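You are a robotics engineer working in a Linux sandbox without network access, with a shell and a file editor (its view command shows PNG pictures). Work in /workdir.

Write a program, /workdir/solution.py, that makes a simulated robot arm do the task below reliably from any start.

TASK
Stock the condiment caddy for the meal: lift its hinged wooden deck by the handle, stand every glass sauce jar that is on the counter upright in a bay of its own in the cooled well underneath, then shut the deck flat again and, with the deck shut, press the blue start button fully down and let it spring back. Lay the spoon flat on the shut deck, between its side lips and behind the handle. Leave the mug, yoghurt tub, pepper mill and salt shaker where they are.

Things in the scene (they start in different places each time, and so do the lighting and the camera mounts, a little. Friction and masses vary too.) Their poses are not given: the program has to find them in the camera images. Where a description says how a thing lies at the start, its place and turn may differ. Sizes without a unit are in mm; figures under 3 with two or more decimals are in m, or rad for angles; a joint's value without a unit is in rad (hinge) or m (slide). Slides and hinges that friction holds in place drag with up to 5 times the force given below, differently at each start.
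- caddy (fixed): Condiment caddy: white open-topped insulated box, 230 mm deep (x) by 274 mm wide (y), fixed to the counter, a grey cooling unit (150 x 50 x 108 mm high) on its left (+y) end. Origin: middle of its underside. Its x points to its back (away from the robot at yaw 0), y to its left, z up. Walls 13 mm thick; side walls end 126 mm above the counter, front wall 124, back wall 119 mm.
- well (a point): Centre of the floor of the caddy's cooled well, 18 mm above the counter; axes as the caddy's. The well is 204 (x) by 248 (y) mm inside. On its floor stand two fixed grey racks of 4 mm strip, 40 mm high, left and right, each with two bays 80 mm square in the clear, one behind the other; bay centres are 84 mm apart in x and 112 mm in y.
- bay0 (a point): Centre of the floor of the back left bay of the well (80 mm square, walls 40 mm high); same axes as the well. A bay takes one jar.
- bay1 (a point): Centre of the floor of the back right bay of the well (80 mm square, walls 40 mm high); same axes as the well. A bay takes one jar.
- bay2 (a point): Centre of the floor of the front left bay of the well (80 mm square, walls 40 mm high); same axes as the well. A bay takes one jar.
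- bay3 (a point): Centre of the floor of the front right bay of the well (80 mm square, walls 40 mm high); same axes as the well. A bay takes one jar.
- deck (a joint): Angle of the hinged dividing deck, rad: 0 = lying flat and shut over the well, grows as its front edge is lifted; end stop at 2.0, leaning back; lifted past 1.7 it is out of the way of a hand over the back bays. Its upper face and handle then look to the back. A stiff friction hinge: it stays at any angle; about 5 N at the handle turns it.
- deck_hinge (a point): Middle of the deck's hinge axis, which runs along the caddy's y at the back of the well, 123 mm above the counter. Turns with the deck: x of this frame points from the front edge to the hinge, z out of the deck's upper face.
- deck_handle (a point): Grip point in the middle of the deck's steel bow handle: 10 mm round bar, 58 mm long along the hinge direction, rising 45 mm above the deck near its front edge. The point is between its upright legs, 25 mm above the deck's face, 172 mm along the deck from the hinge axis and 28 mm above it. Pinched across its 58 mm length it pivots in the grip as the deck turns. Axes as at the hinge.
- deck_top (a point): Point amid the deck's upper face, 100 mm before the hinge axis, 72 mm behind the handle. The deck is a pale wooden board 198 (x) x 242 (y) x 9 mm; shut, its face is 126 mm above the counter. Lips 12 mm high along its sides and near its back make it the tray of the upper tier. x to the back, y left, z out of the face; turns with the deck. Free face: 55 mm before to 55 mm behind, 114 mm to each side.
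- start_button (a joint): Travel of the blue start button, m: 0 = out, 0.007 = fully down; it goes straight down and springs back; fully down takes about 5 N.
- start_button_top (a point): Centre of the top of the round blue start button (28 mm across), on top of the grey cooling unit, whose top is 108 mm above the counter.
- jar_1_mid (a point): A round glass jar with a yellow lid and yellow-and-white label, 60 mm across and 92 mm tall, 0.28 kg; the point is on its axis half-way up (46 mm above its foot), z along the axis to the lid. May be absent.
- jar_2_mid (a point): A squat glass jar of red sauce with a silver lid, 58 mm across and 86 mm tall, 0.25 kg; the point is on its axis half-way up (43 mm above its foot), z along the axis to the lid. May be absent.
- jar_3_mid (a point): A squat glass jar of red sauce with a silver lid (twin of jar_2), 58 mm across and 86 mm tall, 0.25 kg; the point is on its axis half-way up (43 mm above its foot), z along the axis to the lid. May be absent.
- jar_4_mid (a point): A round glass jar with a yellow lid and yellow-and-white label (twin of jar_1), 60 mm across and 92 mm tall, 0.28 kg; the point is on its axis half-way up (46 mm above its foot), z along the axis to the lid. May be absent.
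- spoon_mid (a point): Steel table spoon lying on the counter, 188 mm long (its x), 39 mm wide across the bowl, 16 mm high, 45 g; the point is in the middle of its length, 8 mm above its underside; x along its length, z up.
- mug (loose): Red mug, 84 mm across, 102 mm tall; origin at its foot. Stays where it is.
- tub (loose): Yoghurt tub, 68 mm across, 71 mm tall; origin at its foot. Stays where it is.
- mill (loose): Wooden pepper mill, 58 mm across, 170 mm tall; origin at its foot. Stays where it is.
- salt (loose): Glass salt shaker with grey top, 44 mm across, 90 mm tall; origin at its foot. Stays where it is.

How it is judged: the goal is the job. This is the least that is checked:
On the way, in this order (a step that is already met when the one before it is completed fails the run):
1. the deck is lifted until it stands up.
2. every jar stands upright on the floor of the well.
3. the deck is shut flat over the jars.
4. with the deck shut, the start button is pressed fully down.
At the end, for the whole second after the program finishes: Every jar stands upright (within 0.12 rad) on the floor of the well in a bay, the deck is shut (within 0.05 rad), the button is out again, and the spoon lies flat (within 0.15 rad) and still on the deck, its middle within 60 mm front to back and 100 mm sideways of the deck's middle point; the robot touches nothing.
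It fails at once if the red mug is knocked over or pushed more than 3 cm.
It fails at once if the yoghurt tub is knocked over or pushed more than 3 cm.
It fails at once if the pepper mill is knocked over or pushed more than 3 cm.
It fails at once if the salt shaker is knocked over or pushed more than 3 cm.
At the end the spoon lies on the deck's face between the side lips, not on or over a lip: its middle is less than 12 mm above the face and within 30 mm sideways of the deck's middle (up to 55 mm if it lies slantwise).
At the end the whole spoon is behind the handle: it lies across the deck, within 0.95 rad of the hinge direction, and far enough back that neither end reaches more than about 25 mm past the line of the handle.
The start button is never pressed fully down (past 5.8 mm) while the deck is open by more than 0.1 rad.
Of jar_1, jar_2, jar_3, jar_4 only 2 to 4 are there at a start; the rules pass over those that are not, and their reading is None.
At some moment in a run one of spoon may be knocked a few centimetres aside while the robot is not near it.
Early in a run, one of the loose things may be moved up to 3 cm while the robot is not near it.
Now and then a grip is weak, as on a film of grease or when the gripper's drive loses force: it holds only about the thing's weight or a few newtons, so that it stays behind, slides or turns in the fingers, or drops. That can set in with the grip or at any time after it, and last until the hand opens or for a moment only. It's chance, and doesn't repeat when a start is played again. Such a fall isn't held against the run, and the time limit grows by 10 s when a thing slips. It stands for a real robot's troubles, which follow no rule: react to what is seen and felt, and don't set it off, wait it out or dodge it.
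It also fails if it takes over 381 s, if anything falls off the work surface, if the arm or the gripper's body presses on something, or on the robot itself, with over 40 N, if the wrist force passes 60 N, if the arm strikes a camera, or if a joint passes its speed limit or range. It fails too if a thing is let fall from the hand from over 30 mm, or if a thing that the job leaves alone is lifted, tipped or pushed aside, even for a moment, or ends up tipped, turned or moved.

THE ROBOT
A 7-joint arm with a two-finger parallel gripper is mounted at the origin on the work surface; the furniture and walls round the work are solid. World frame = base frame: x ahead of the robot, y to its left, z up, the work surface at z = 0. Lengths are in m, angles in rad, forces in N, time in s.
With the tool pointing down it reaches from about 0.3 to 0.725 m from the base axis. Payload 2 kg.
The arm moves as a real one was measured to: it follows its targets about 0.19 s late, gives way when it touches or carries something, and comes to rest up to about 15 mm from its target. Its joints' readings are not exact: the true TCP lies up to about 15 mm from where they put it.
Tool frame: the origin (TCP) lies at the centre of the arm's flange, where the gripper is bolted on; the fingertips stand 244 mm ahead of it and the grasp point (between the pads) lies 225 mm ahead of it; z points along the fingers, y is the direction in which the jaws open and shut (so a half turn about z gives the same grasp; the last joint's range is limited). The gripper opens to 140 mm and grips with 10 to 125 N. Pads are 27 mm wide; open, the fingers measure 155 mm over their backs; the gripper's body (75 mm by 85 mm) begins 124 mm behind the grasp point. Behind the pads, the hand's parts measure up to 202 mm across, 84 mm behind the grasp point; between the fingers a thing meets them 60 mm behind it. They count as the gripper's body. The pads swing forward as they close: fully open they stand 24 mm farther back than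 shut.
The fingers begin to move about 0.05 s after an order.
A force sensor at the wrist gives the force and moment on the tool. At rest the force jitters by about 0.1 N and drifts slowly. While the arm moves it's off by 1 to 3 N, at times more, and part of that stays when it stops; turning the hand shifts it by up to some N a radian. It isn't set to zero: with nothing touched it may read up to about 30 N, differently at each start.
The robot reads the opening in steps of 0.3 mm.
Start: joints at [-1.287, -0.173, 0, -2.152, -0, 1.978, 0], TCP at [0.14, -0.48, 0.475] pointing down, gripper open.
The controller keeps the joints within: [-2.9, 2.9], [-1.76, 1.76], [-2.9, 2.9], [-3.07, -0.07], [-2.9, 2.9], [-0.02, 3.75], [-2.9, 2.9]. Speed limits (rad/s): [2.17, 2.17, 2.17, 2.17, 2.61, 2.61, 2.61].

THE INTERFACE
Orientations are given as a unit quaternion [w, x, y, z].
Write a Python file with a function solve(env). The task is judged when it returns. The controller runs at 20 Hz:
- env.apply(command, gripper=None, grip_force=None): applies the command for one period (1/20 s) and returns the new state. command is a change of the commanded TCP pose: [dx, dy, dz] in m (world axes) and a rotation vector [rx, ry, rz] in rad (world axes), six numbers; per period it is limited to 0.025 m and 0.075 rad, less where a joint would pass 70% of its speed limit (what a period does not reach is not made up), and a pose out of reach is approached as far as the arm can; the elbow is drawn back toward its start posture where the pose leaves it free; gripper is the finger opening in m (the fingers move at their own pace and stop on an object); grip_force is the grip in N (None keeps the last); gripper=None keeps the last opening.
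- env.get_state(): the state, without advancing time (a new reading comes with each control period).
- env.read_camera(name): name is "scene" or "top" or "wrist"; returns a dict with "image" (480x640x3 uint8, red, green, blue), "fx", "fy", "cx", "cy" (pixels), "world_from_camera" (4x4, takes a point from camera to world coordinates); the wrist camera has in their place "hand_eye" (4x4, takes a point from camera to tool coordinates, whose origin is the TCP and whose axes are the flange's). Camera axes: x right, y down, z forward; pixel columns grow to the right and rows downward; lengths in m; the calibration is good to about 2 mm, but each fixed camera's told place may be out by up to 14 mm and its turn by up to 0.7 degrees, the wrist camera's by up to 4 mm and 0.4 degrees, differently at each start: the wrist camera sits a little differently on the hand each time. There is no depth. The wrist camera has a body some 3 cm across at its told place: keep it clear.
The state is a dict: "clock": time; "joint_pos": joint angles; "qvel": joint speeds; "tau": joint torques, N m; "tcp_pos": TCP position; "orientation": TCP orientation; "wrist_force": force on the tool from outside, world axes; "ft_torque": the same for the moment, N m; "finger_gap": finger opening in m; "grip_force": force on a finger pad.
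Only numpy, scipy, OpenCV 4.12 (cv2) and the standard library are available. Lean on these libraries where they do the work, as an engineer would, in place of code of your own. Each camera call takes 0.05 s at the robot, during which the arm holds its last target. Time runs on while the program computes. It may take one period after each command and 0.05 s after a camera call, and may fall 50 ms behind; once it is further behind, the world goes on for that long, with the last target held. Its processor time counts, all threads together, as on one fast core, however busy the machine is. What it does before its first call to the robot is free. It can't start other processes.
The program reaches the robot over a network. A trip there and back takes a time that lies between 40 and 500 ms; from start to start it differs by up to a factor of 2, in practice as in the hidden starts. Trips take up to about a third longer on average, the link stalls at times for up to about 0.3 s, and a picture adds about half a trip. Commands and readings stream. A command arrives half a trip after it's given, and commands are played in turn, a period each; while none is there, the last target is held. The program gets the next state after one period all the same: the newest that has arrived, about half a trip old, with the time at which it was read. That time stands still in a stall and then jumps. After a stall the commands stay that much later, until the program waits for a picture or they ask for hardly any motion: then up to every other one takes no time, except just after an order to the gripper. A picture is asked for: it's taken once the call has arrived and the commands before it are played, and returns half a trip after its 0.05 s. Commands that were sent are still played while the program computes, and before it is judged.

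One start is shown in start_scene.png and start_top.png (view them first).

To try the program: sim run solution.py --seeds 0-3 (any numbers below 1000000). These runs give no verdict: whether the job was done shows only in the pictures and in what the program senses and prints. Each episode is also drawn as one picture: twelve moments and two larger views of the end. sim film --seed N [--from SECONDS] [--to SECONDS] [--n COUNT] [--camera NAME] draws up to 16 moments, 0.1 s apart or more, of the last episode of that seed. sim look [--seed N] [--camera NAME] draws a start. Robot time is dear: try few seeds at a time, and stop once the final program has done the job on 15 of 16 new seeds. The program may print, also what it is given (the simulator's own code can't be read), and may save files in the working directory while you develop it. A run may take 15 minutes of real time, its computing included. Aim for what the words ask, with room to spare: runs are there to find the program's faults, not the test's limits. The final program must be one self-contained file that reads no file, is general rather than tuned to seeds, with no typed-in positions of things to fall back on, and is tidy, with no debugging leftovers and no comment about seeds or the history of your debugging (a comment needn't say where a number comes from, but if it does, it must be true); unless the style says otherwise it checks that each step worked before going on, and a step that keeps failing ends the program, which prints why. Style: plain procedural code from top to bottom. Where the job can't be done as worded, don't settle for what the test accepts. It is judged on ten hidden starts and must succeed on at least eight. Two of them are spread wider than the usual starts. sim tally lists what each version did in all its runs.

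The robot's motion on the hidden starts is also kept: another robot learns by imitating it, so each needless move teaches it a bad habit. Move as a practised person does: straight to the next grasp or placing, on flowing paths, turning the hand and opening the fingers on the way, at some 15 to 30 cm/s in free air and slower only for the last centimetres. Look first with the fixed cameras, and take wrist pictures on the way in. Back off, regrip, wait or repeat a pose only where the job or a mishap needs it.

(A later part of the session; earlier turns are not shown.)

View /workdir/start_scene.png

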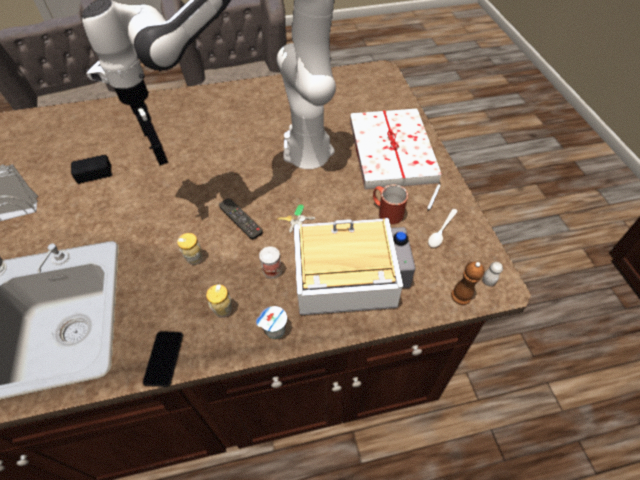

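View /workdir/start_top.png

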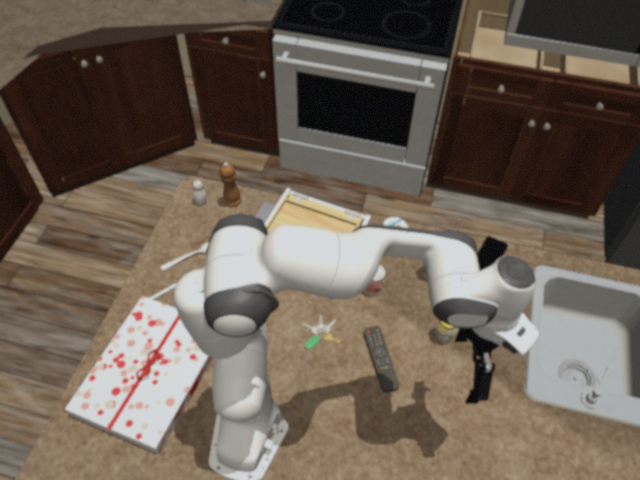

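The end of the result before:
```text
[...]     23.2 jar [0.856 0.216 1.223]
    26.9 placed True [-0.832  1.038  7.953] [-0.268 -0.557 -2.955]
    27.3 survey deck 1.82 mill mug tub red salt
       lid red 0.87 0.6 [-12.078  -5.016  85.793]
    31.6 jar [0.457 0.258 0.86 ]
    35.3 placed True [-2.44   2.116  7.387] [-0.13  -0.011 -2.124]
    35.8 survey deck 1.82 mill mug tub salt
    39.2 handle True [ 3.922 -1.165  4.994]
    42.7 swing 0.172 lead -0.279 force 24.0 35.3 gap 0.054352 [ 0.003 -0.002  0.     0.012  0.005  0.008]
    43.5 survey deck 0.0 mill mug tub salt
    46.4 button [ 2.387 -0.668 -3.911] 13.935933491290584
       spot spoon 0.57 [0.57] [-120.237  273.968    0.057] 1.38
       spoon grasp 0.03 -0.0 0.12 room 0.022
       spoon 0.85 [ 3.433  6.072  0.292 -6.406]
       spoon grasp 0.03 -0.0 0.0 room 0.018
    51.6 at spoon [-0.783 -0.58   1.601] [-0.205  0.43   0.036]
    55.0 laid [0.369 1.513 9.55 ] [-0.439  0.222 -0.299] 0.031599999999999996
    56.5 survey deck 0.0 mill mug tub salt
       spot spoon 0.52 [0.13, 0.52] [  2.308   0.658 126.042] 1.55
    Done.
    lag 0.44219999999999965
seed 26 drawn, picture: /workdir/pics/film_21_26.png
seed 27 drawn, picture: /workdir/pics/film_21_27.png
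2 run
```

```bash
cd /workdir; wc -l a_vision.py b_motion.py c_task.py z_log.py; cat a_vision.py
```

```bash
cd /workdir; cat b_motion.py; cat z_log.py; cat lg.py
```

```bash
cd /workdir; cat c_task.py
```

```bash
cd /workdir; python3 lg.py d/r21144.41.pkl 12.5 17 1; sim tally
```

```text
  414 a_vision.py
  294 b_motion.py
  458 c_task.py
   22 z_log.py
 1188 total
"""Stock the condiment caddy: open the deck, load the jars, shut it, press start, lay the spoon on top.

Lengths are in m, angles in rad, forces in N. The scene camera gives the layout; a wrist picture on the
way in to each grasp or placing gives the target in the arm's own (slightly wrong) coordinates.
A caddy pose is [x, y, z, yaw]. Hand positions are those of the fingertips when shut.
"""
from types import SimpleNamespace

import cv2
import numpy as np
from scipy.interpolate import CubicHermiteSpline
from scipy.ndimage import convolve1d
from scipy.optimize import least_squares
from scipy.spatial.transform import Rotation

cv2.setNumThreads(1)

# The caddy, in its own frame.
HALF_X, HALF_Y, RIM_Z = 0.115, 0.137, 0.126
HINGE = np.array([0.098, 0.0, 0.123])
DECK_LENGTH, DECK_HALF_WIDTH, DECK_FACE = 0.198, 0.121, 0.003
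BUTTON = np.array([-0.045, 0.162, 0.128])
WELL_FLOOR = 0.018
BAYS = [(-0.042, -0.056), (0.042, -0.056), (-0.042, 0.056), (0.042, 0.056)]

# Loose things: (radius, height).
SIZE = {"yellow": (0.030, 0.092), "red": (0.029, 0.086), "mug": (0.042, 0.102),
        "tub": (0.034, 0.071), "mill": (0.029, 0.170), "salt": (0.022, 0.090)}
LID_RADIUS = {"yellow": 0.0275, "red": 0.029}
# The spoon's outline: half width against position along it, bowl towards +x.
SPOON_X = np.array([-94, -91, -80, -40, 0, 22, 32, 38, 48, 62, 76, 88, 94]) / 1000
SPOON_HALF_WIDTH = np.array([4, 7.5, 8, 6, 3.5, 3.5, 6, 11, 17, 19.5, 17.5, 11, 2]) / 1000
SPOON_Z = 0.009

# The robot.
TIP = 0.244
PERIOD = 0.05
FAST, BRISK, SLOW = 0.28, 0.16, 0.05  # m/s
REACH_AREA = (0.20, 0.80, -0.60, 0.60)  # x and y limits of the counter that is searched
UP = np.array([0.0, 0.0, 1.0])


# ---------------------------------------------------------------- geometry

def wrap(angle, period=2 * np.pi):
    return (angle + period / 2) % period - period / 2


def ramp(value, low, high):
    """0 at low, 1 at high, clipped."""
    return np.clip((value - low) / (high - low), 0, 1)


def turn_z(yaw):
    c, s = np.cos(yaw), np.sin(yaw)
    return np.array([[c, -s, 0], [s, c, 0], [0, 0, 1]])


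def to_world(pose, points):
    return np.asarray(points, float) @ turn_z(pose[3]).T + pose[:3]


def to_local(pose, points):
    return (np.asarray(points, float) - pose[:3]) @ turn_z(pose[3])


def on_deck(angle, along, side, above):
    """Caddy coordinates of a point given from the hinge: along the deck, sideways, and out of its face."""
    c, s = np.cos(angle), np.sin(angle)
    return HINGE + np.array([-along * c + above * s, side, along * s + above * c])


def circle(centre, radius, count=36):
    """A closed level polyline, anticlockwise from above."""
    angle = np.linspace(0, 2 * np.pi, count + 1)
    return centre + radius * np.stack([np.cos(angle), np.sin(angle), 0 * angle], axis=1)


def cylinder(foot, radius, height):
    return np.vstack([circle(foot, radius, 16), circle(foot + height * UP, radius, 16)])


def box(pose, x_range, y_range, z_range):
    return to_world(pose, [(x, y, z) for x in x_range for y in y_range for z in z_range])


def caddy_solids(pose):
    return [box(pose, (-HALF_X, HALF_X), (-HALF_Y, HALF_Y), (0, RIM_Z)),
            box(pose, (-0.075, 0.075), (HALF_Y, HALF_Y + 0.050), (0, 0.108))]


def deck_corners(pose, angle):
    return to_world(pose, [on_deck(angle, along, side, above) for along in (0, DECK_LENGTH)
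                           for side in (-DECK_HALF_WIDTH, DECK_HALF_WIDTH) for above in (DECK_FACE - 0.009, DECK_FACE)])


# ---------------------------------------------------------------- pictures

def make_view(picture, world_from_camera):
    """A picture with its projection and its log colour ratios, which shadows hardly change."""
    lens = np.array([[picture["fx"], 0, picture["cx"]], [0, picture["fy"], picture["cy"]], [0, 0, 1]])
    smooth = cv2.GaussianBlur(picture["image"].astype(np.float32), (0, 0), 0.8)
    r, g, b = cv2.split(cv2.log(smooth + 4))
    return SimpleNamespace(matrix=lens @ np.linalg.inv(world_from_camera)[:3], eye=world_from_camera[:3, 3],
                           focal=picture["fx"],
                           redness=r - g, yellowness=g - b, whiteness=b - r, light=g)


def project(view, points):
    seen = points @ view.matrix[:, :3].T + view.matrix[:, 3]
    return seen[..., :2] / seen[..., 2:]


def silhouette(view, solids, grow=0):
    """Mask of the pixels covered by convex solids, each given by its corner points."""
    mask = np.zeros(view.light.shape, np.uint8)
    for corners in solids:
        hull = cv2.convexHull(project(view, corners).astype(np.float32))
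        cv2.fillConvexPoly(mask, np.round(hull * 8).astype(np.int32), 1, shift=3)
    return cv2.dilate(mask, np.ones((2 * grow + 1, 2 * grow + 1), np.uint8)).astype(bool)


def plan_view(view, field, z, area, cell):
    """Resample a picture field on the level plane at height z; rows run along x, columns along y."""
    x0, x1, y0, y1 = area
    plane = np.array([[0, cell, x0], [cell, 0, y0], [0, 0, z], [0, 0, 1]])
    size = (round((y1 - y0) / cell), round((x1 - x0) / cell))
    return cv2.warpPerspective(np.asarray(field, np.float32), view.matrix @ plane, size,
                               flags=cv2.INTER_LINEAR | cv2.WARP_INVERSE_MAP)


def peak(score, area, cell):
    """The best score of a plan view and its x, y."""
    _, best, _, (column, row) = cv2.minMaxLoc(score)
    return best, np.array([area[0] + row * cell, area[2] + column * cell])


def around(point, half):
    return point[0] - half, point[0] + half, point[1] - half, point[1] + half


def colours(view):
    """Soft masks of the colours that matter, judged against the colour of the counter."""
    red, yellow, light = (plan_view(view, field, 0, REACH_AREA, 0.01)
                          for field in (view.redness, view.yellowness, view.light))
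    brown = (red > 0.1) & (red < 0.35) & (yellow > 0.1) & (yellow < 0.35) & (abs(yellow - red) < 0.09) & (light > 3.9)
    counter = [np.median(field[brown]) for field in (red, yellow, light)] if brown.sum() > 50 else (0.22, 0.24, 4.7)
    red, yellow = view.redness - np.float32(counter[0]), view.yellowness - np.float32(counter[1])
    mustard, lit = yellow - red, ramp(view.light, 3.2, 3.6)
    return SimpleNamespace(
        grey=ramp(red + yellow, -0.10, -0.30) * ramp(yellow, -0.04, -0.12) * lit,
        bright=ramp(view.light - np.float32(counter[2]), -0.15, 0.15),
        yellow=ramp(mustard, 0.22, 0.40) * ramp(yellow, 0.1, 0.2) * lit,
        deck=ramp(cv2.blur(mustard, (3, 3)), 0.02, 0.06) * ramp(mustard, 0.40, 0.30) * ramp(red, 0.14, 0.08) * ramp(yellow, -0.12, -0.06) * lit,
        red=ramp(mustard, -0.10, -0.25) * ramp(red, 0.0, 0.1) * ramp(view.light, 2.6, 3.0),
        blue=ramp(red + yellow, -0.65, -0.90) * lit,
        wood=ramp(red, 0.05, 0.12) * ramp(yellow, 0.05, 0.12))


def fit_edges(view, outline, start, spread, reaches, hidden):
    """Fit the parameters of a model to the edges in a picture.

    outline(parameters) lists (field, polyline); seen from above, the field is high left of the line.
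    Returns the parameters and the share of the visible model that lies on an edge.
    """
    def segments(parameters):
        lines = [project(view, line) for _, line in outline(parameters)]
        return (np.vstack([(line[1:] + line[:-1]) / 2 for line in lines]),
                np.vstack([line[1:] - line[:-1] for line in lines]))

    start = np.asarray(start, float)
    parameters = start
    fields = [field for field, _ in outline(start)]
    splits = np.cumsum([len(line) - 1 for _, line in outline(start)])[:-1]
    for reach in reaches:
        middle, along = segments(parameters)
        normal = along[:, ::-1] * [1, -1] / np.linalg.norm(along, axis=1, keepdims=True)
        steps = np.arange(-reach - 1.5, reach + 1.6, 0.5)
        probes = (middle[:, None] + normal[:, None] * steps[:, None]).astype(np.float32)
        profile = np.vstack([cv2.remap(field, part, None, cv2.INTER_LINEAR)
                             for field, part in zip(fields, np.split(probes, splits))])
        blocked = cv2.remap(hidden.astype(np.uint8), probes, None, cv2.INTER_NEAREST, borderValue=1)
        rise = profile[:, 6:] - profile[:, :-6]
        rise[(blocked[:, 6:] | blocked[:, :-6]) > 0] = 0
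        visible = blocked[:, len(steps) // 2] == 0
        found = visible & (rise.max(axis=1) > 0.12)
        if found.sum() < 8:
            return start, 0.0
        edge = middle + normal * steps[3:-3][rise.argmax(axis=1), None]

        def misses(p):
            return ((segments(p)[0] - edge) * normal).sum(axis=1)[found]

        def residuals(p):  # stray edges count for little; the prior counts in full
            miss = misses(p) / max(reach / 4, 0.7)
            return np.r_[np.sign(miss) * np.sqrt(np.log1p(miss ** 2)), (p - start) / spread]

        parameters = least_squares(residuals, parameters, x_scale=spread, ftol=1e-3, max_nfev=15).x
    return parameters, (np.abs(misses(parameters)) < 1.5).sum() / visible.sum()


def calibrate_wrist_camera(picture, gap):
    """Shift the told camera mount so that the fully open fingertips appear where they are."""
    view = make_view(picture, picture["hand_eye"])
    x, y, z = 0.0135, gap / 2, TIP - 0.024
    edges = [((-x + 0.002, y, z), (x - 0.002, y, z), 12), ((x, y, z - 0.003), (x, y, z - 0.030), 12),
             ((-x, y + 0.005, z), (-x, y + 0.001, z), 8)]
    lines = [np.linspace(b, a, count) for a, b, count in edges]
    lines += [line[::-1] * [1, -1, 1] for line in lines]
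    shade = -np.exp(view.light - 4.5)
    shift, match = fit_edges(view, lambda p: [(shade, line - p) for line in lines], np.zeros(3),
                             np.full(3, 0.004), (12, 4, 2), np.zeros(shade.shape, bool))
    hand_eye = picture["hand_eye"].copy()
    if match > 0.6 and np.linalg.norm(shift) < 0.009:
        hand_eye[:3, 3] += shift
    return hand_eye


# ---------------------------------------------------------------- finding things

def fit_caddy(view, guess, spread, reaches, hidden):
    """Refine the caddy's pose on its white outline and its blue button."""
    eye = to_local(guess, view.eye)
    top = RIM_Z - 0.003  # the rim is rounded
    x, y = HALF_X, HALF_Y
    front = 0 if eye[0] < -x else top - 0.002
    back = 0 if eye[0] > x else top - 0.007
    right = 0 if eye[1] < -y else top
    lines = [np.linspace((-x, y - 0.008, front), (-x, 0.008 - y, front), 40),
             np.linspace((0.008 - x, -y, right), (x - 0.008, -y, right), 34),
             np.linspace((x, 0.008 - y, back), (x, y - 0.008, back), 30),
             np.linspace((-0.080, y, top), (0.006 - x, y, top), 10)][:4 if eye[1] < y else 3]
    ring = circle(BUTTON, 0.014, 24)
    blueness = view.whiteness * 0.4

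    def outline(pose):
        return [(view.whiteness, to_world(pose, line)) for line in lines] + [(blueness, to_world(pose, ring))]

    return fit_edges(view, outline, guess, spread, reaches, hidden)


def find_caddy(view):
    """The pose of the caddy in the scene picture, or None."""
    colour, cell = colours(view), 0.003
    _, button = peak(disc_mean(view, colour.blue, BUTTON[2], 0.014, REACH_AREA, cell), REACH_AREA, cell)
    # Turn the caddy about its button until the board lies on board-coloured pixels.
    board = np.array([(x, y, RIM_Z) for x in np.linspace(-0.096, 0.096, 25) for y in np.linspace(-0.118, 0.118, 30)])
    poses = [np.r_[button - (turn_z(yaw) @ BUTTON)[:2], 0, yaw] for yaw in np.arange(-np.pi, np.pi, 0.02)]
    pixels = project(view, np.array([to_world(pose, board) for pose in poses])).astype(np.float32)
    cover = cv2.remap(colour.deck, pixels, None, cv2.INTER_LINEAR).sum(axis=1)
    pose, hidden = poses[np.argmax(cover)], np.zeros(view.light.shape, bool)
    for reaches in ((8, 4, 2), (3, 2)):
        pose, match = fit_caddy(view, pose, np.array([0.02, 0.02, 0.0005, 0.1]), reaches, hidden)
        hidden = silhouette(view, [deck_corners(pose, deck_angle(view, pose))], 1)  # it may be ajar
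    # Blur moves the bright far rim and the dark near foot about a pixel away from the camera.
    towards = (view.eye - pose[:3])[:2]
    return pose + np.r_[0.004 * towards / np.linalg.norm(towards), 0, 0] if match > 0.3 else None


def deck_angle(view, caddy):
    """The hinge angle at which the board best covers the board-coloured pixels of a scene picture."""
    colour = colours(view)
    u, v, width, height = cv2.boundingRect(silhouette(
        view, [box(caddy, (-0.12, 0.19), (-HALF_Y, HALF_Y), (0.1, 0.33))]).astype(np.uint8))
    evidence = (colour.deck - 0.3) * ramp(view.light, 3.3, 3.8)
    evidence = cv2.resize(evidence[v:v + height, u:u + width], None, fx=3, fy=3)
    angles = np.arange(-0.15, 2.05, 0.01)
    scores = []
    for angle in angles:
        corners = np.round(((project(view, deck_corners(caddy, angle)) - (u, v)) * 3 + 1) * 8).astype(np.int32)
        mask = cv2.fillConvexPoly(np.zeros(evidence.shape, np.uint8), cv2.convexHull(corners), 1, shift=3)
        scores.append(cv2.mean(evidence, mask)[0] * cv2.countNonZero(mask))
    return angles[np.argmax(scores)]


def disc_mean(view, field, z, radius, area, cell):
    """For each place of a plan view, the mean of a field over a level disc there."""
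    steps = np.arange(-np.ceil(radius / cell), np.ceil(radius / cell) + 1)
    disc = ramp(np.hypot(*np.meshgrid(steps, steps)), radius / cell + 0.5, radius / cell - 0.5).astype(np.float32)
    return cv2.filter2D(plan_view(view, field, z, area, cell), -1, disc / disc.sum())


def bulky(view, colour):
    """Mask of the pale things that are much larger than any in the job."""
    pale = cv2.morphologyEx(np.uint8(colour.grey * colour.bright > 0.5), cv2.MORPH_CLOSE, np.ones((3, 3), np.uint8))
    pale |= np.uint8(colour.red > 0.3)
    span = round(0.083 * view.focal / view.eye[2]) | 1
    core = cv2.blur(pale.astype(np.float32), (span, span)) > 0.88
    return cv2.dilate(core.astype(np.uint8), np.ones((span + 6, span + 6), np.uint8)).astype(bool)


def find_things(view, solids, known):
    """The upright things on the counter that the given solids do not hide, as a list of (kind, foot).

    A known bystander is sought only near its last place, and is kept there while it is out of sight.
    """
    colour, cell, area = colours(view), 0.003, REACH_AREA
    free = ~silhouette(view, solids)
    things = []

    def disc(field, z, radius):
        return disc_mean(view, field * free, z, radius, area, cell)

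    def spot(field, z, radius):
        inner = disc(field, z, radius)
        return inner, (disc(field, z, radius * 1.3) * 1.69 - inner) / 0.69

    def take(kind, score, least, count=1):
        last = [foot for name, foot in known if name == kind and kind not in LID_RADIUS]
        if last:
            x, y = np.indices(score.shape) * cell
            score = score * (np.hypot(x + area[0] - last[0][0], y + area[2] - last[0][1]) < 0.05)
        for _ in range(count):
            best, place = peak(score, area, cell)
            if best < least:
                things.extend((kind, foot) for foot in last)
                break
            things.append((kind, np.r_[place, 0.0]))
            cv2.circle(score, cv2.minMaxLoc(score)[3], round(0.05 / cell), 0, -1)

    def covered(kinds):
        return silhouette(view, [cylinder(foot, *SIZE[kind]) for kind, foot in things if kind in kinds], 1)

    def filled(field, size):
        return cv2.morphologyEx(field, cv2.MORPH_CLOSE, cv2.getStructuringElement(cv2.MORPH_ELLIPSE, (size, size)))

    # A score that multiplies the evidence at several heights needs all of those parts to be there.
    take("mill", disc(colour.wood, 0.01, 0.027) * disc(colour.wood, 0.07, 0.020) * disc(colour.wood, 0.135, 0.027), 0.2)
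    inside, rim = spot(colour.grey, 0.102, 0.036)
    take("mug", inside * (1 - rim) * disc(colour.red, 0.03, 0.042), 0.22)
    clutter = bulky(view, colour) | covered(["mug"])
    pale = colour.grey * colour.bright * ~clutter
    inside, rim = spot(filled(np.maximum(pale, colour.blue), 7), 0.071, 0.035)
    take("tub", (inside - 0.7 * rim) * ramp(disc(colour.blue, 0.071, 0.035), 0.0, 0.03), 0.3)
    inside, rim = spot(filled(colour.yellow, 7), 0.092, 0.029)
    take("yellow", inside - 0.6 * rim, 0.35, 2)
    inside, rim = spot(pale * ~covered(["tub", "yellow"]), 0.086, 0.028)
    sauce = disc(colour.red * ~clutter + 0.2 * covered(["tub", "yellow"]), 0.04, 0.029)
    take("red", (inside - 0.6 * rim) * ramp(sauce, 0.0, 0.04), 0.45, 2)
    glass = colour.grey * ~clutter * ~covered(["tub", "yellow", "red"])
    column = sum(disc(np.maximum(glass, 0.5 * colour.wood), z, 0.020) for z in (0.005, 0.04, 0.075)) / 3
    halo = sum(disc(glass, z, 0.045) for z in (0.0, 0.09)) / 2
    take("salt", (column - 0.8 * halo) * ramp(disc(glass * colour.bright, 0.075, 0.020), 0.0, 0.3), 0.33)
    return things


def spoon_outline(pose):
    """The spoon's outline, anticlockwise from above."""
    x = np.linspace(SPOON_X[0], SPOON_X[-1], 40)
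    side = np.stack([x, -np.interp(x, SPOON_X, SPOON_HALF_WIDTH), 0 * x + SPOON_Z], axis=1)
    return to_world(pose, np.vstack([side, side[::-1] * [1, -1, 1], side[:1]]))


def find_spoon(view, level, area, hidden, taken):
    """The pose of the spoon lying at a given height and how well it matches (1 at best).

    Hidden pixels count neither way; taken pixels show places where the spoon cannot lie.
    """
    colour, cell, half = colours(view), 0.004, 26
    area = np.add(area, np.array([-1, 1, -1, 1]) * half * cell)
    steel = cv2.GaussianBlur(colour.grey, (0, 0), 0.7)
    steel *= ~hidden & ~taken
    shine = ramp(view.light - cv2.blur(view.light, (41, 41)), -0.45, -0.15)
    grey, shiny, seen = (plan_view(view, field, level + SPOON_Z, area, cell)
                         for field in (steel, steel * shine, ~hidden | taken))
    best, pose = -1, None
    for yaw in np.arange(0, 2 * np.pi, np.pi / 24):
        fine = (spoon_outline(np.array([0, 0, 0, yaw]))[:, 1::-1] / cell + half + 0.5) * 4 - 0.5
        shape = cv2.fillPoly(np.zeros((8 * half + 4, 8 * half + 4), np.float32), [np.round(fine).astype(np.int32)], 1)
        shape = cv2.resize(shape, None, fx=0.25, fy=0.25, interpolation=cv2.INTER_AREA)
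        band = cv2.dilate(shape, np.ones((7, 7), np.uint8)) - cv2.dilate(shape, np.ones((3, 3), np.uint8))
        score = (cv2.matchTemplate(1.7 * shiny - 0.7 * seen, shape / shape.sum(), cv2.TM_CCORR)
                 - cv2.matchTemplate(grey, 1.5 * band / band.sum(), cv2.TM_CCORR))
        value, place = peak(score, area, cell)
        if value > best:
            best, pose = value, np.r_[place + half * cell, level, yaw]
    pose, _ = fit_edges(view, lambda p: [(view.whiteness, spoon_outline(p))], pose,
                        np.array([0.005, 0.005, 0.0005, 0.1]), (4, 2), hidden)
    return pose, best


def lid_contrast(view, kind):
    """A field that is higher on a jar's lid than round it."""
    if kind == "yellow":
        return view.yellowness - view.redness + 0.3 * view.light
    return 0.5 * view.whiteness + view.light


def fit_lid(view, kind, top, spread, reaches):
    """Refine the middle of a jar's lid; returns it and how well it matches."""
    field = lid_contrast(view, kind)
    return fit_edges(view, lambda p: [(field, circle(p, LID_RADIUS[kind], 48))], top, np.array(spread), reaches, dark(view))


def find_lid(view, kind, foot, within):
    """The foot of the upright jar that a wrist picture shows near an expected place, or None."""
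    colour, cell = colours(view), 0.002
    z, radius, area = foot[2] + SIZE[kind][1], LID_RADIUS[kind], around(foot, 0.1)
    inside = disc_mean(view, colour.yellow if kind == "yellow" else colour.grey, z, radius, area, cell)
    field = plan_view(view, lid_contrast(view, kind), z, area, cell)
    rim = 0
    for x, y, _ in circle(np.zeros(3), 1 / cell, 24)[1:]:
        inner, outer = (np.roll(field, (-round(x * r), -round(y * r)), (0, 1)) for r in (radius - 0.003, radius + 0.003))
        rim = rim + ramp(inner - outer, 0.0, 0.25) / 24
    x, y = np.indices(field.shape) * cell - 0.1
    score, place = peak(inside * rim * (np.hypot(x, y) < within), area, cell)
    top, match = fit_lid(view, kind, np.r_[place, z], (0.005, 0.005, 0.0005), (5, 3))
    print('   lid', kind, round(score, 2), round(match, 2), (top - foot) * 1000)
    return np.r_[top[:2], foot[2]] if score > 0.4 and match > 0.5 else None


def dark(view):
    """Mask of the black fingers in a wrist picture."""
    return cv2.dilate(np.uint8(view.light < 3.5), np.ones((5, 5), np.uint8)).astype(bool)
```

```text


# ---------------------------------------------------------------- moving the arm
# A hand pose is [x, y, z, yaw, roll, pitch]. Roll and pitch lean the hand from pointing straight down
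# and turn with the yaw, so that a held thing stays level when only the yaw changes.

def hand_pose(point, yaw, roll=0.0, pitch=0.0):
    return np.r_[point, yaw, roll, pitch]


def hand_rotation(pose):
    return Rotation.from_euler("ZYX", np.asarray(pose)[..., [3, 5, 4]] + (0, 0, np.pi))


def raised(pose, height):
    return pose + (0, 0, height, 0, 0, 0)


def at_height(pose, z):
    return raised(pose, z - pose[2])


def stretch(point, rotation):
    """Distance from the shoulder to the wrist; the straight arm spans 0.719."""
    axis = rotation.apply(UP)
    flange = point - TIP * axis
    out = flange * (1, 1, 0)
    out = out - axis * np.sum(out * axis, axis=-1, keepdims=True)
    wrist = flange - 0.107 * axis - 0.088 * out / np.linalg.norm(out, axis=-1, keepdims=True)
    return np.linalg.norm(wrist - 0.333 * UP, axis=-1)


def within_reach(point, rotation):
    """The rotation, leant outwards as far as is needed to keep the elbow bent."""
    excess = np.clip(stretch(point, rotation) - 0.685, 0, None)[..., None]
    return Rotation.from_rotvec(np.cross(point, UP) / np.linalg.norm(point[..., :2], axis=-1, keepdims=True)
                                * excess / 0.33) * rotation


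def sensed(state):
    """The fingertip position and the hand rotation that the joints' readings give."""
    rotation = Rotation.from_quat(np.roll(state["orientation"], -1))
    return state["tcp_pos"] + rotation.apply(TIP * UP), rotation


def sensed_pose(arm):
    point, rotation = sensed(arm.state)
    yaw, pitch, roll = rotation.as_euler("ZYX")
    return hand_pose(point, arm.pose[3] + wrap(yaw - arm.pose[3]), wrap(roll - np.pi), pitch)


def start_arm(env):
    state = env.get_state()
    arm = SimpleNamespace(env=env, state=state, earlier=state, pose=np.zeros(6), exit=[], gap=None, grip=None, hand_eye=None,
                          sent_point=np.array(state["tcp_pos"]), sent_rotation=sensed(state)[1],
                          trim=np.zeros(6), rising=0.5, trail=[], lag=0.42, waits=[], stalled=0.0, backlog=0.0,
                          free_force=np.array(state["wrist_force"]))
    arm.pose = sensed_pose(arm)
    return arm


def set_fingers(arm, gap, grip=None):
    """Order an opening; it goes out with the next command."""
    arm.gap, arm.grip = gap, grip


def push(arm):
    """The force on the hand, less what the sensor read when the hand was last at rest in free air."""
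    return arm.state["wrist_force"] - arm.free_force


def learn_trim(arm, axes):
    """Learn the sideways and turning offset between target and hand that the joints' friction causes."""
    times, points, quats, trims, rising = (np.array(column) for column in zip(*arm.trail))
    index = np.interp(arm.state["clock"] - arm.lag - arm.backlog + np.array([0, -0.15, 0.1]), times, np.arange(len(times)))
    now, early, late = np.round(index).astype(int)
    point, rotation = sensed(arm.state)
    error = np.r_[points[now] - point, (Rotation.from_quat(quats[now]) * rotation.inv()).as_rotvec()]
    sweep = (np.linalg.norm((points[late] - points[early])[:2])
             + 0.2 * (Rotation.from_quat(quats[late]) * Rotation.from_quat(quats[early]).inv()).magnitude())
    # The lag varies, so errors tell little while the hand sweeps sideways; the trim is that for going down.
    weight = 1.0 if axes is TURN_ONLY else ramp(sweep, 0.020, 0.008) * (rising[now] < 0.2) * (push(arm)[2] < 7)
    limit = np.array([0.03, 0.03, 0.0, 0.2, 0.2, 0.2])
    arm.trim = np.clip(arm.trim + 0.17 * weight * np.array(axes) * (trims[now] + error - arm.trim), -limit, limit)


ALL, TURN_ONLY, NONE = (1, 1, 0, 1, 1, 1), (0, 0, 0, 1, 1, 1), (0, 0, 0, 0, 0, 0)


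def step(arm, pose, learn=ALL):
    """Command a hand pose for one period."""
    point, rotation = pose[:3], within_reach(pose[:3], hand_rotation(pose))
    change = point - arm.pose[:3]
    if learn is ALL and np.linalg.norm(change) > 0.001:
        arm.rising += 0.4 * (ramp(change[2] / np.linalg.norm(change), -0.8, 0.8) - arm.rising)
    # On the way up, friction bends the arm the other way in its own plane.
    out = np.r_[point[:2], 0] / np.linalg.norm(point[:2])
    across = np.cross(UP, out)
    trim = arm.trim - 2 * arm.rising * np.r_[out * (out @ arm.trim[:3]), across * (across @ arm.trim[3:])]

    before, clock = arm.state, arm.state["clock"]
    stamp = max(clock, arm.trail[-1][0] + 0.01) if arm.trail else clock
    arm.trail = arm.trail[-24:] + [(stamp, point, rotation.as_quat(), trim, arm.rising)]
    target = Rotation.from_rotvec(trim[3:]) * rotation
    shift = point + trim[:3] - target.apply(TIP * UP) - arm.sent_point
    turn = (target * arm.sent_rotation.inv()).as_rotvec()
    share = 1 / max(1, np.linalg.norm(shift) / 0.024, np.linalg.norm(turn) / 0.072)
    arm.state = arm.env.apply(np.r_[shift, turn] * share, arm.gap, arm.grip)
    arm.sent_point = arm.sent_point + shift * share
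    arm.sent_rotation = Rotation.from_rotvec(turn * share) * arm.sent_rotation
    arm.pose, arm.gap, arm.grip = pose, None, None
    # After a stall of the link, commands are played that much later until the hand rests.
    arm.stalled = 0.0 if arm.state["clock"] > clock else arm.stalled + PERIOD
    arm.backlog = max(arm.stalled, arm.backlog - PERIOD / 2 * (not change.any()))
    if not arm.stalled:
        arm.earlier = before
        learn_trim(arm, learn)


def plan_path(start, legs):
    """One pose per period along legs of (pose, speed), with the corners, start and stop rounded off."""
    poses, times = [start[None]], [np.zeros(1)]
    for goal, speed in legs:
        line = np.linspace(poses[-1][-1], goal, 21)
        reach = stretch(line[:, :3], within_reach(line[:, :3], hand_rotation(line)))
        elbow = 2 * np.arccos(np.minimum(reach / 0.719, 1))
        change = np.diff(line, axis=0)
        times.append(np.maximum.reduce([np.linalg.norm(change[:, :3], axis=1) / speed, abs(change[:, 3]) / 1.15,
                                        np.linalg.norm(change[:, 4:], axis=1) / 0.7, abs(np.diff(elbow)) / 1.1]) + 1e-6)
        poses.append(line[1:])
    poses, times = np.vstack(poses), np.cumsum(np.concatenate(times))
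    window = np.hanning(13)[1:-1]
    clock = np.arange(-3, np.ceil(times[-1] / PERIOD) + 4) * PERIOD
    path = np.stack([np.interp(clock, times, column) for column in poses.T], axis=1)
    path = convolve1d(path, window / window.sum(), axis=0, mode="nearest")
    path[-1] = poses[-1]
    return path


def ease_into(pose):
    """The last legs to a place for a wrist picture: from above, so that the hand is still sideways."""
    return [(raised(pose, 0.025), FAST), (pose, 0.11)]


def exit_pose(arm):
    """Where the hand will be once it has left the last place of work."""
    return arm.exit[-1][0] if arm.exit else arm.pose


def relax(arm, point):
    """Take the strain out of the springy arm by bringing its target back to where the hand is."""
    start, goal = arm.pose, np.r_[point, arm.pose[3:]]
    for share in (0.2, 0.55, 0.85, 1.0):
        step(arm, start + (goal - start) * share, NONE)


def move(arm, legs, stop=None, gap=None, limit=25):
    """Leave the last place of work and flow on through the legs, setting the fingers once clear of it.

    Returns False if the condition to stop is met or the hand meets more force than the limit.
    """
    leaving = len(plan_path(arm.pose, arm.exit)) - 4 if arm.exit else 0
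    path = plan_path(arm.pose, arm.exit + legs)
    arm.exit, began, strained = [], arm.state["clock"], 0
    for k, pose in enumerate(path):
        if k == leaving and gap is not None:
            set_fingers(arm, gap)
        change = pose - arm.pose
        step(arm, pose)
        fresh = arm.state["clock"] > began + arm.lag + arm.backlog + 0.3  # earlier readings are of the last contact
        strained = strained + 1 if fresh and np.linalg.norm(push(arm)) > limit else 0
        if strained > 1:
            print("   strained", push(arm), arm.state["clock"])
            relax(arm, sensed(arm.state)[0])
            return False
        if stop and stop():
            for share in (0.7, 0.4, 0.15):
                step(arm, arm.pose + change * share)
            return False
    return True


def travel(arm, legs, gap=None):
    """A move through free air."""
    if not move(arm, legs, gap=gap):
        raise RuntimeError("the hand ran into something on its way")


def hold(arm, seconds, learn=ALL, until=None):
    """Keep the pose until a condition is met or the time is up. Returns whether it was met."""
    for _ in range(round(seconds / PERIOD)):
        if until and until():
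            return True
        step(arm, arm.pose, learn)
    return bool(until and until())


def miss(arm):
    """Where the hand is, less where it should be."""
    return sensed(arm.state)[0] - arm.pose[:3]


def arrive(arm, sideways, above):
    """Let the hand catch up with its target at the end of a descent. Returns whether it got down."""
    hold(arm, 1.0, until=lambda: np.linalg.norm(miss(arm)[:2]) < sideways and miss(arm)[2] < above
         or push(arm)[2] > 15 and miss(arm)[2] > above + 0.004)
    return miss(arm)[2] < above + 0.004


def take_picture(arm, name):
    before = arm.state["clock"]
    picture = arm.env.read_camera(name)
    arm.state = arm.env.get_state()
    # A picture takes a trip and a half plus 0.05 s; a command shows in the readings a trip plus 0.22 s later.
    arm.waits.append(arm.state["clock"] - before - arm.backlog)
    arm.stalled = arm.backlog = 0.0
    if len(arm.waits) > 1:
        arm.lag = float(np.clip((np.median(arm.waits[1:]) - 0.05) / 1.5, 0.04, 0.5)) + 0.22
    arm.trail = [(arm.state["clock"] - 0.1, *arm.trail[-1][1:])] if arm.trail else []
    return picture


def scene_view(arm):
    picture = take_picture(arm, "scene")
    return make_view(picture, picture["world_from_camera"])


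def wrist_view(arm):
    """A wrist picture, taken as the hand comes to rest."""
    hold(arm, 0.1)
    earlier, before = arm.earlier, arm.state
    picture = take_picture(arm, "wrist")
    arm.free_force = np.array(arm.state["wrist_force"])
    point, rotation = sensed(arm.state)

    def offset(state):
        then, turned = sensed(state)
        return np.r_[then - point, (turned * rotation.inv()).as_rotvec()]

    # The picture is about half a trip older than the reading that comes with it.
    speed = (offset(before) - offset(earlier)) / (before["clock"] - earlier["clock"])
    end = max(arm.state["clock"], before["clock"] + PERIOD)
    glide = CubicHermiteSpline([before["clock"], end], [offset(before), np.zeros(6)], [speed, np.zeros(6)])
    back = glide(max(end - (arm.lag - 0.22) / 2, before["clock"]))
    rotation = Rotation.from_rotvec(back[3:]) * rotation
    flange = np.eye(4)
    flange[:3, :3], flange[:3, 3] = rotation.as_matrix(), point + back[:3] - rotation.apply(TIP * UP)
    view = make_view(picture, flange @ arm.hand_eye)
    view.hand = point + back[:3], rotation
    return view


def close_fingers(arm, grip):
    """Shut the fingers and give them time to take hold; the readings show the result a little later."""
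    set_fingers(arm, 0.0, grip)
    hold(arm, 0.2, NONE)


# ---------------------------------------------------------------- room for the hand

def hand_points(gap):
    """Points on the outside of the hand, in tool axes from the fingertips."""
    depth = np.linspace(0, 0.17, 18)
    width = np.interp(depth, (0, 0.045, 0.079, 0.145, 0.17),
                      (gap / 2 + 0.008, gap / 2 + 0.013, gap / 2 + 0.033, 0.064 + gap * 0.15, 0.06))
    thickness = np.interp(depth, (0.06, 0.08), (0.014, 0.019))
    points = [(x * t, y * w, -d) for d, w, t in zip(depth, width, thickness) for x in (-1, 0, 1) for y in (-1, 1)]
    points += [(x, y, -d) for d in (0.143, 0.17, 0.2, 0.23) for x in (-0.038, 0.038) for y in (-0.043, 0, 0.043)]
    points += [(-0.082, y, -0.205) for y in (-0.022, 0.01)]  # camera
    points += [(0.081, 0.04, -0.255), (0.04, 0.081, -0.255)]  # bracket on the last link
    return np.array(points)


def clearance(poses, gap, caddy, deck, things):
    """For each hand pose, its least distance from the caddy, the deck and the things."""
    points = poses[:, None, :3] + hand_points(gap) @ hand_rotation(poses).as_matrix().transpose(0, 2, 1)

    def from_box(local, centre, half):
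        outside = np.abs(local - centre) - half
        return np.linalg.norm(np.maximum(outside, 0), axis=-1) + np.minimum(outside.max(axis=-1), 0)

    local = to_local(caddy, points)
    c, s = np.cos(deck), np.sin(deck)
    board = (local - HINGE) @ np.array([[-c, 0, s], [0, 1, 0], [s, 0, c]])
    distances = [from_box(local, (0, 0, 0), (HALF_X, HALF_Y, RIM_Z)),
                 from_box(local, (0, HALF_Y, 0), (0.075, 0.050, 0.108)),
                 from_box(local, BUTTON, (0.014, 0.014, 0)),
                 from_box(board, (DECK_LENGTH / 2, 0, 0.005), (DECK_LENGTH / 2, DECK_HALF_WIDTH, 0.011))]
    for kind, foot in things:
        radius, height = SIZE[kind]
        side = np.linalg.norm(points[..., :2] - foot[:2], axis=-1) - radius - (0.004 if kind in LID_RADIUS else 0.008)
        above = points[..., 2] - foot[2] - height
        distances.append(np.hypot(np.maximum(side, 0), np.maximum(above, 0)) + np.minimum(np.maximum(side, above), 0))
    return np.min(distances, axis=(0, 2))


_solve = solve
def solve(env):
    import pickle, time, traceback
    np.set_printoptions(precision=3, suppress=True, linewidth=200)
    name = f'/workdir/d/r{time.time() % 1e5:.2f}.pkl'; print(name)
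    out = open(name, 'wb')
    def put(*x): pickle.dump(x, out); out.flush()
    def apply(c, g=None, f=None):
        s = env.apply(c, g, f); put('s', np.array(c), g, s, A[0].trail[-1][1].copy(), A[0].trim.copy()); return s
    def read_camera(n):
        s0 = env.get_state(); c = env.read_camera(n); put('p', dict(c, s0=s0, s=env.get_state(), name=n, he=A[0].hand_eye)); return c
    global start_arm
    A = []; sa = start_arm
    def start_arm(e):
        A.append(sa(e)); return A[0]
    try:
        _solve(SimpleNamespace(apply=apply, read_camera=read_camera, get_state=env.get_state))
    except Exception:
        print(traceback.format_exc())
    print('lag', A[0].lag)
import pickle,numpy as np,cv2,sys
from scipy.spatial.transform import Rotation
np.set_printoptions(precision=1,suppress=True,linewidth=220)
def load(f):
    log,pics=[],[]
    with open(f,'rb') as h:
        while 1:
            try: x=pickle.load(h)
            except Exception: break
            if x[0]=='s': log.append(x[1:])
            else: x[1]['i']=len(log);pics.append(x[1])
    return log,pics
def tip(s):
    r=Rotation.from_quat(np.roll(s['orientation'],-1));return s['tcp_pos']+r.apply([0,0,.244]),r
def T(p):
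    if p['name']!='wrist': return p['world_from_camera']
    M=np.eye(4);M[:3,:3]=tip(p['s'])[1].as_matrix();M[:3,3]=p['s']['tcp_pos'];return M@(p['he'] if p['he'] is not None else p['hand_eye'])
def sheet(ims,n,f='m.png'):
    ims=list(ims)+[ims[0]*0]*(-len(ims)%n);cv2.imwrite(f,np.vstack([np.hstack(ims[i:i+n]) for i in range(0,len(ims),n)]))
if __name__=='__main__':
    log,pics=load(sys.argv[1])
    if len(sys.argv)>2:
        t0,t1,k=float(sys.argv[2]),float(sys.argv[3]),int(sys.argv[4]);f0=log[0][2]['wrist_force'];pi={p['i'] for p in pics}
        for i,(c,g,s,ref,tr) in enumerate(log):
            if t0<=s['clock']<=t1 and (i%k==0 or g is not None or i in pi):
                p,r=tip(s);print('P' if i in pi else ' ',f"{s['clock']:.2f}",'ref',ref*1e3,'at',p*1e3,'tilt',r.apply([0,0,1])[:2]*1e3,'trim',tr[:3]*1e3,'F',s['wrist_force']-f0,round(s['finger_gap']*1e3,1),round(s['grip_force'],1),g if g is not None else '')
    else:
        ims=[]
        for p in pics[2:]:
            if p['name']=='wrist':
                im=p['image'][...,::-1].copy();cv2.putText(im,f"{p['s']['clock']:.1f}",(5,25),0,0.8,(0,255,0),2);ims.append(im)
        sheet(ims,3)
```

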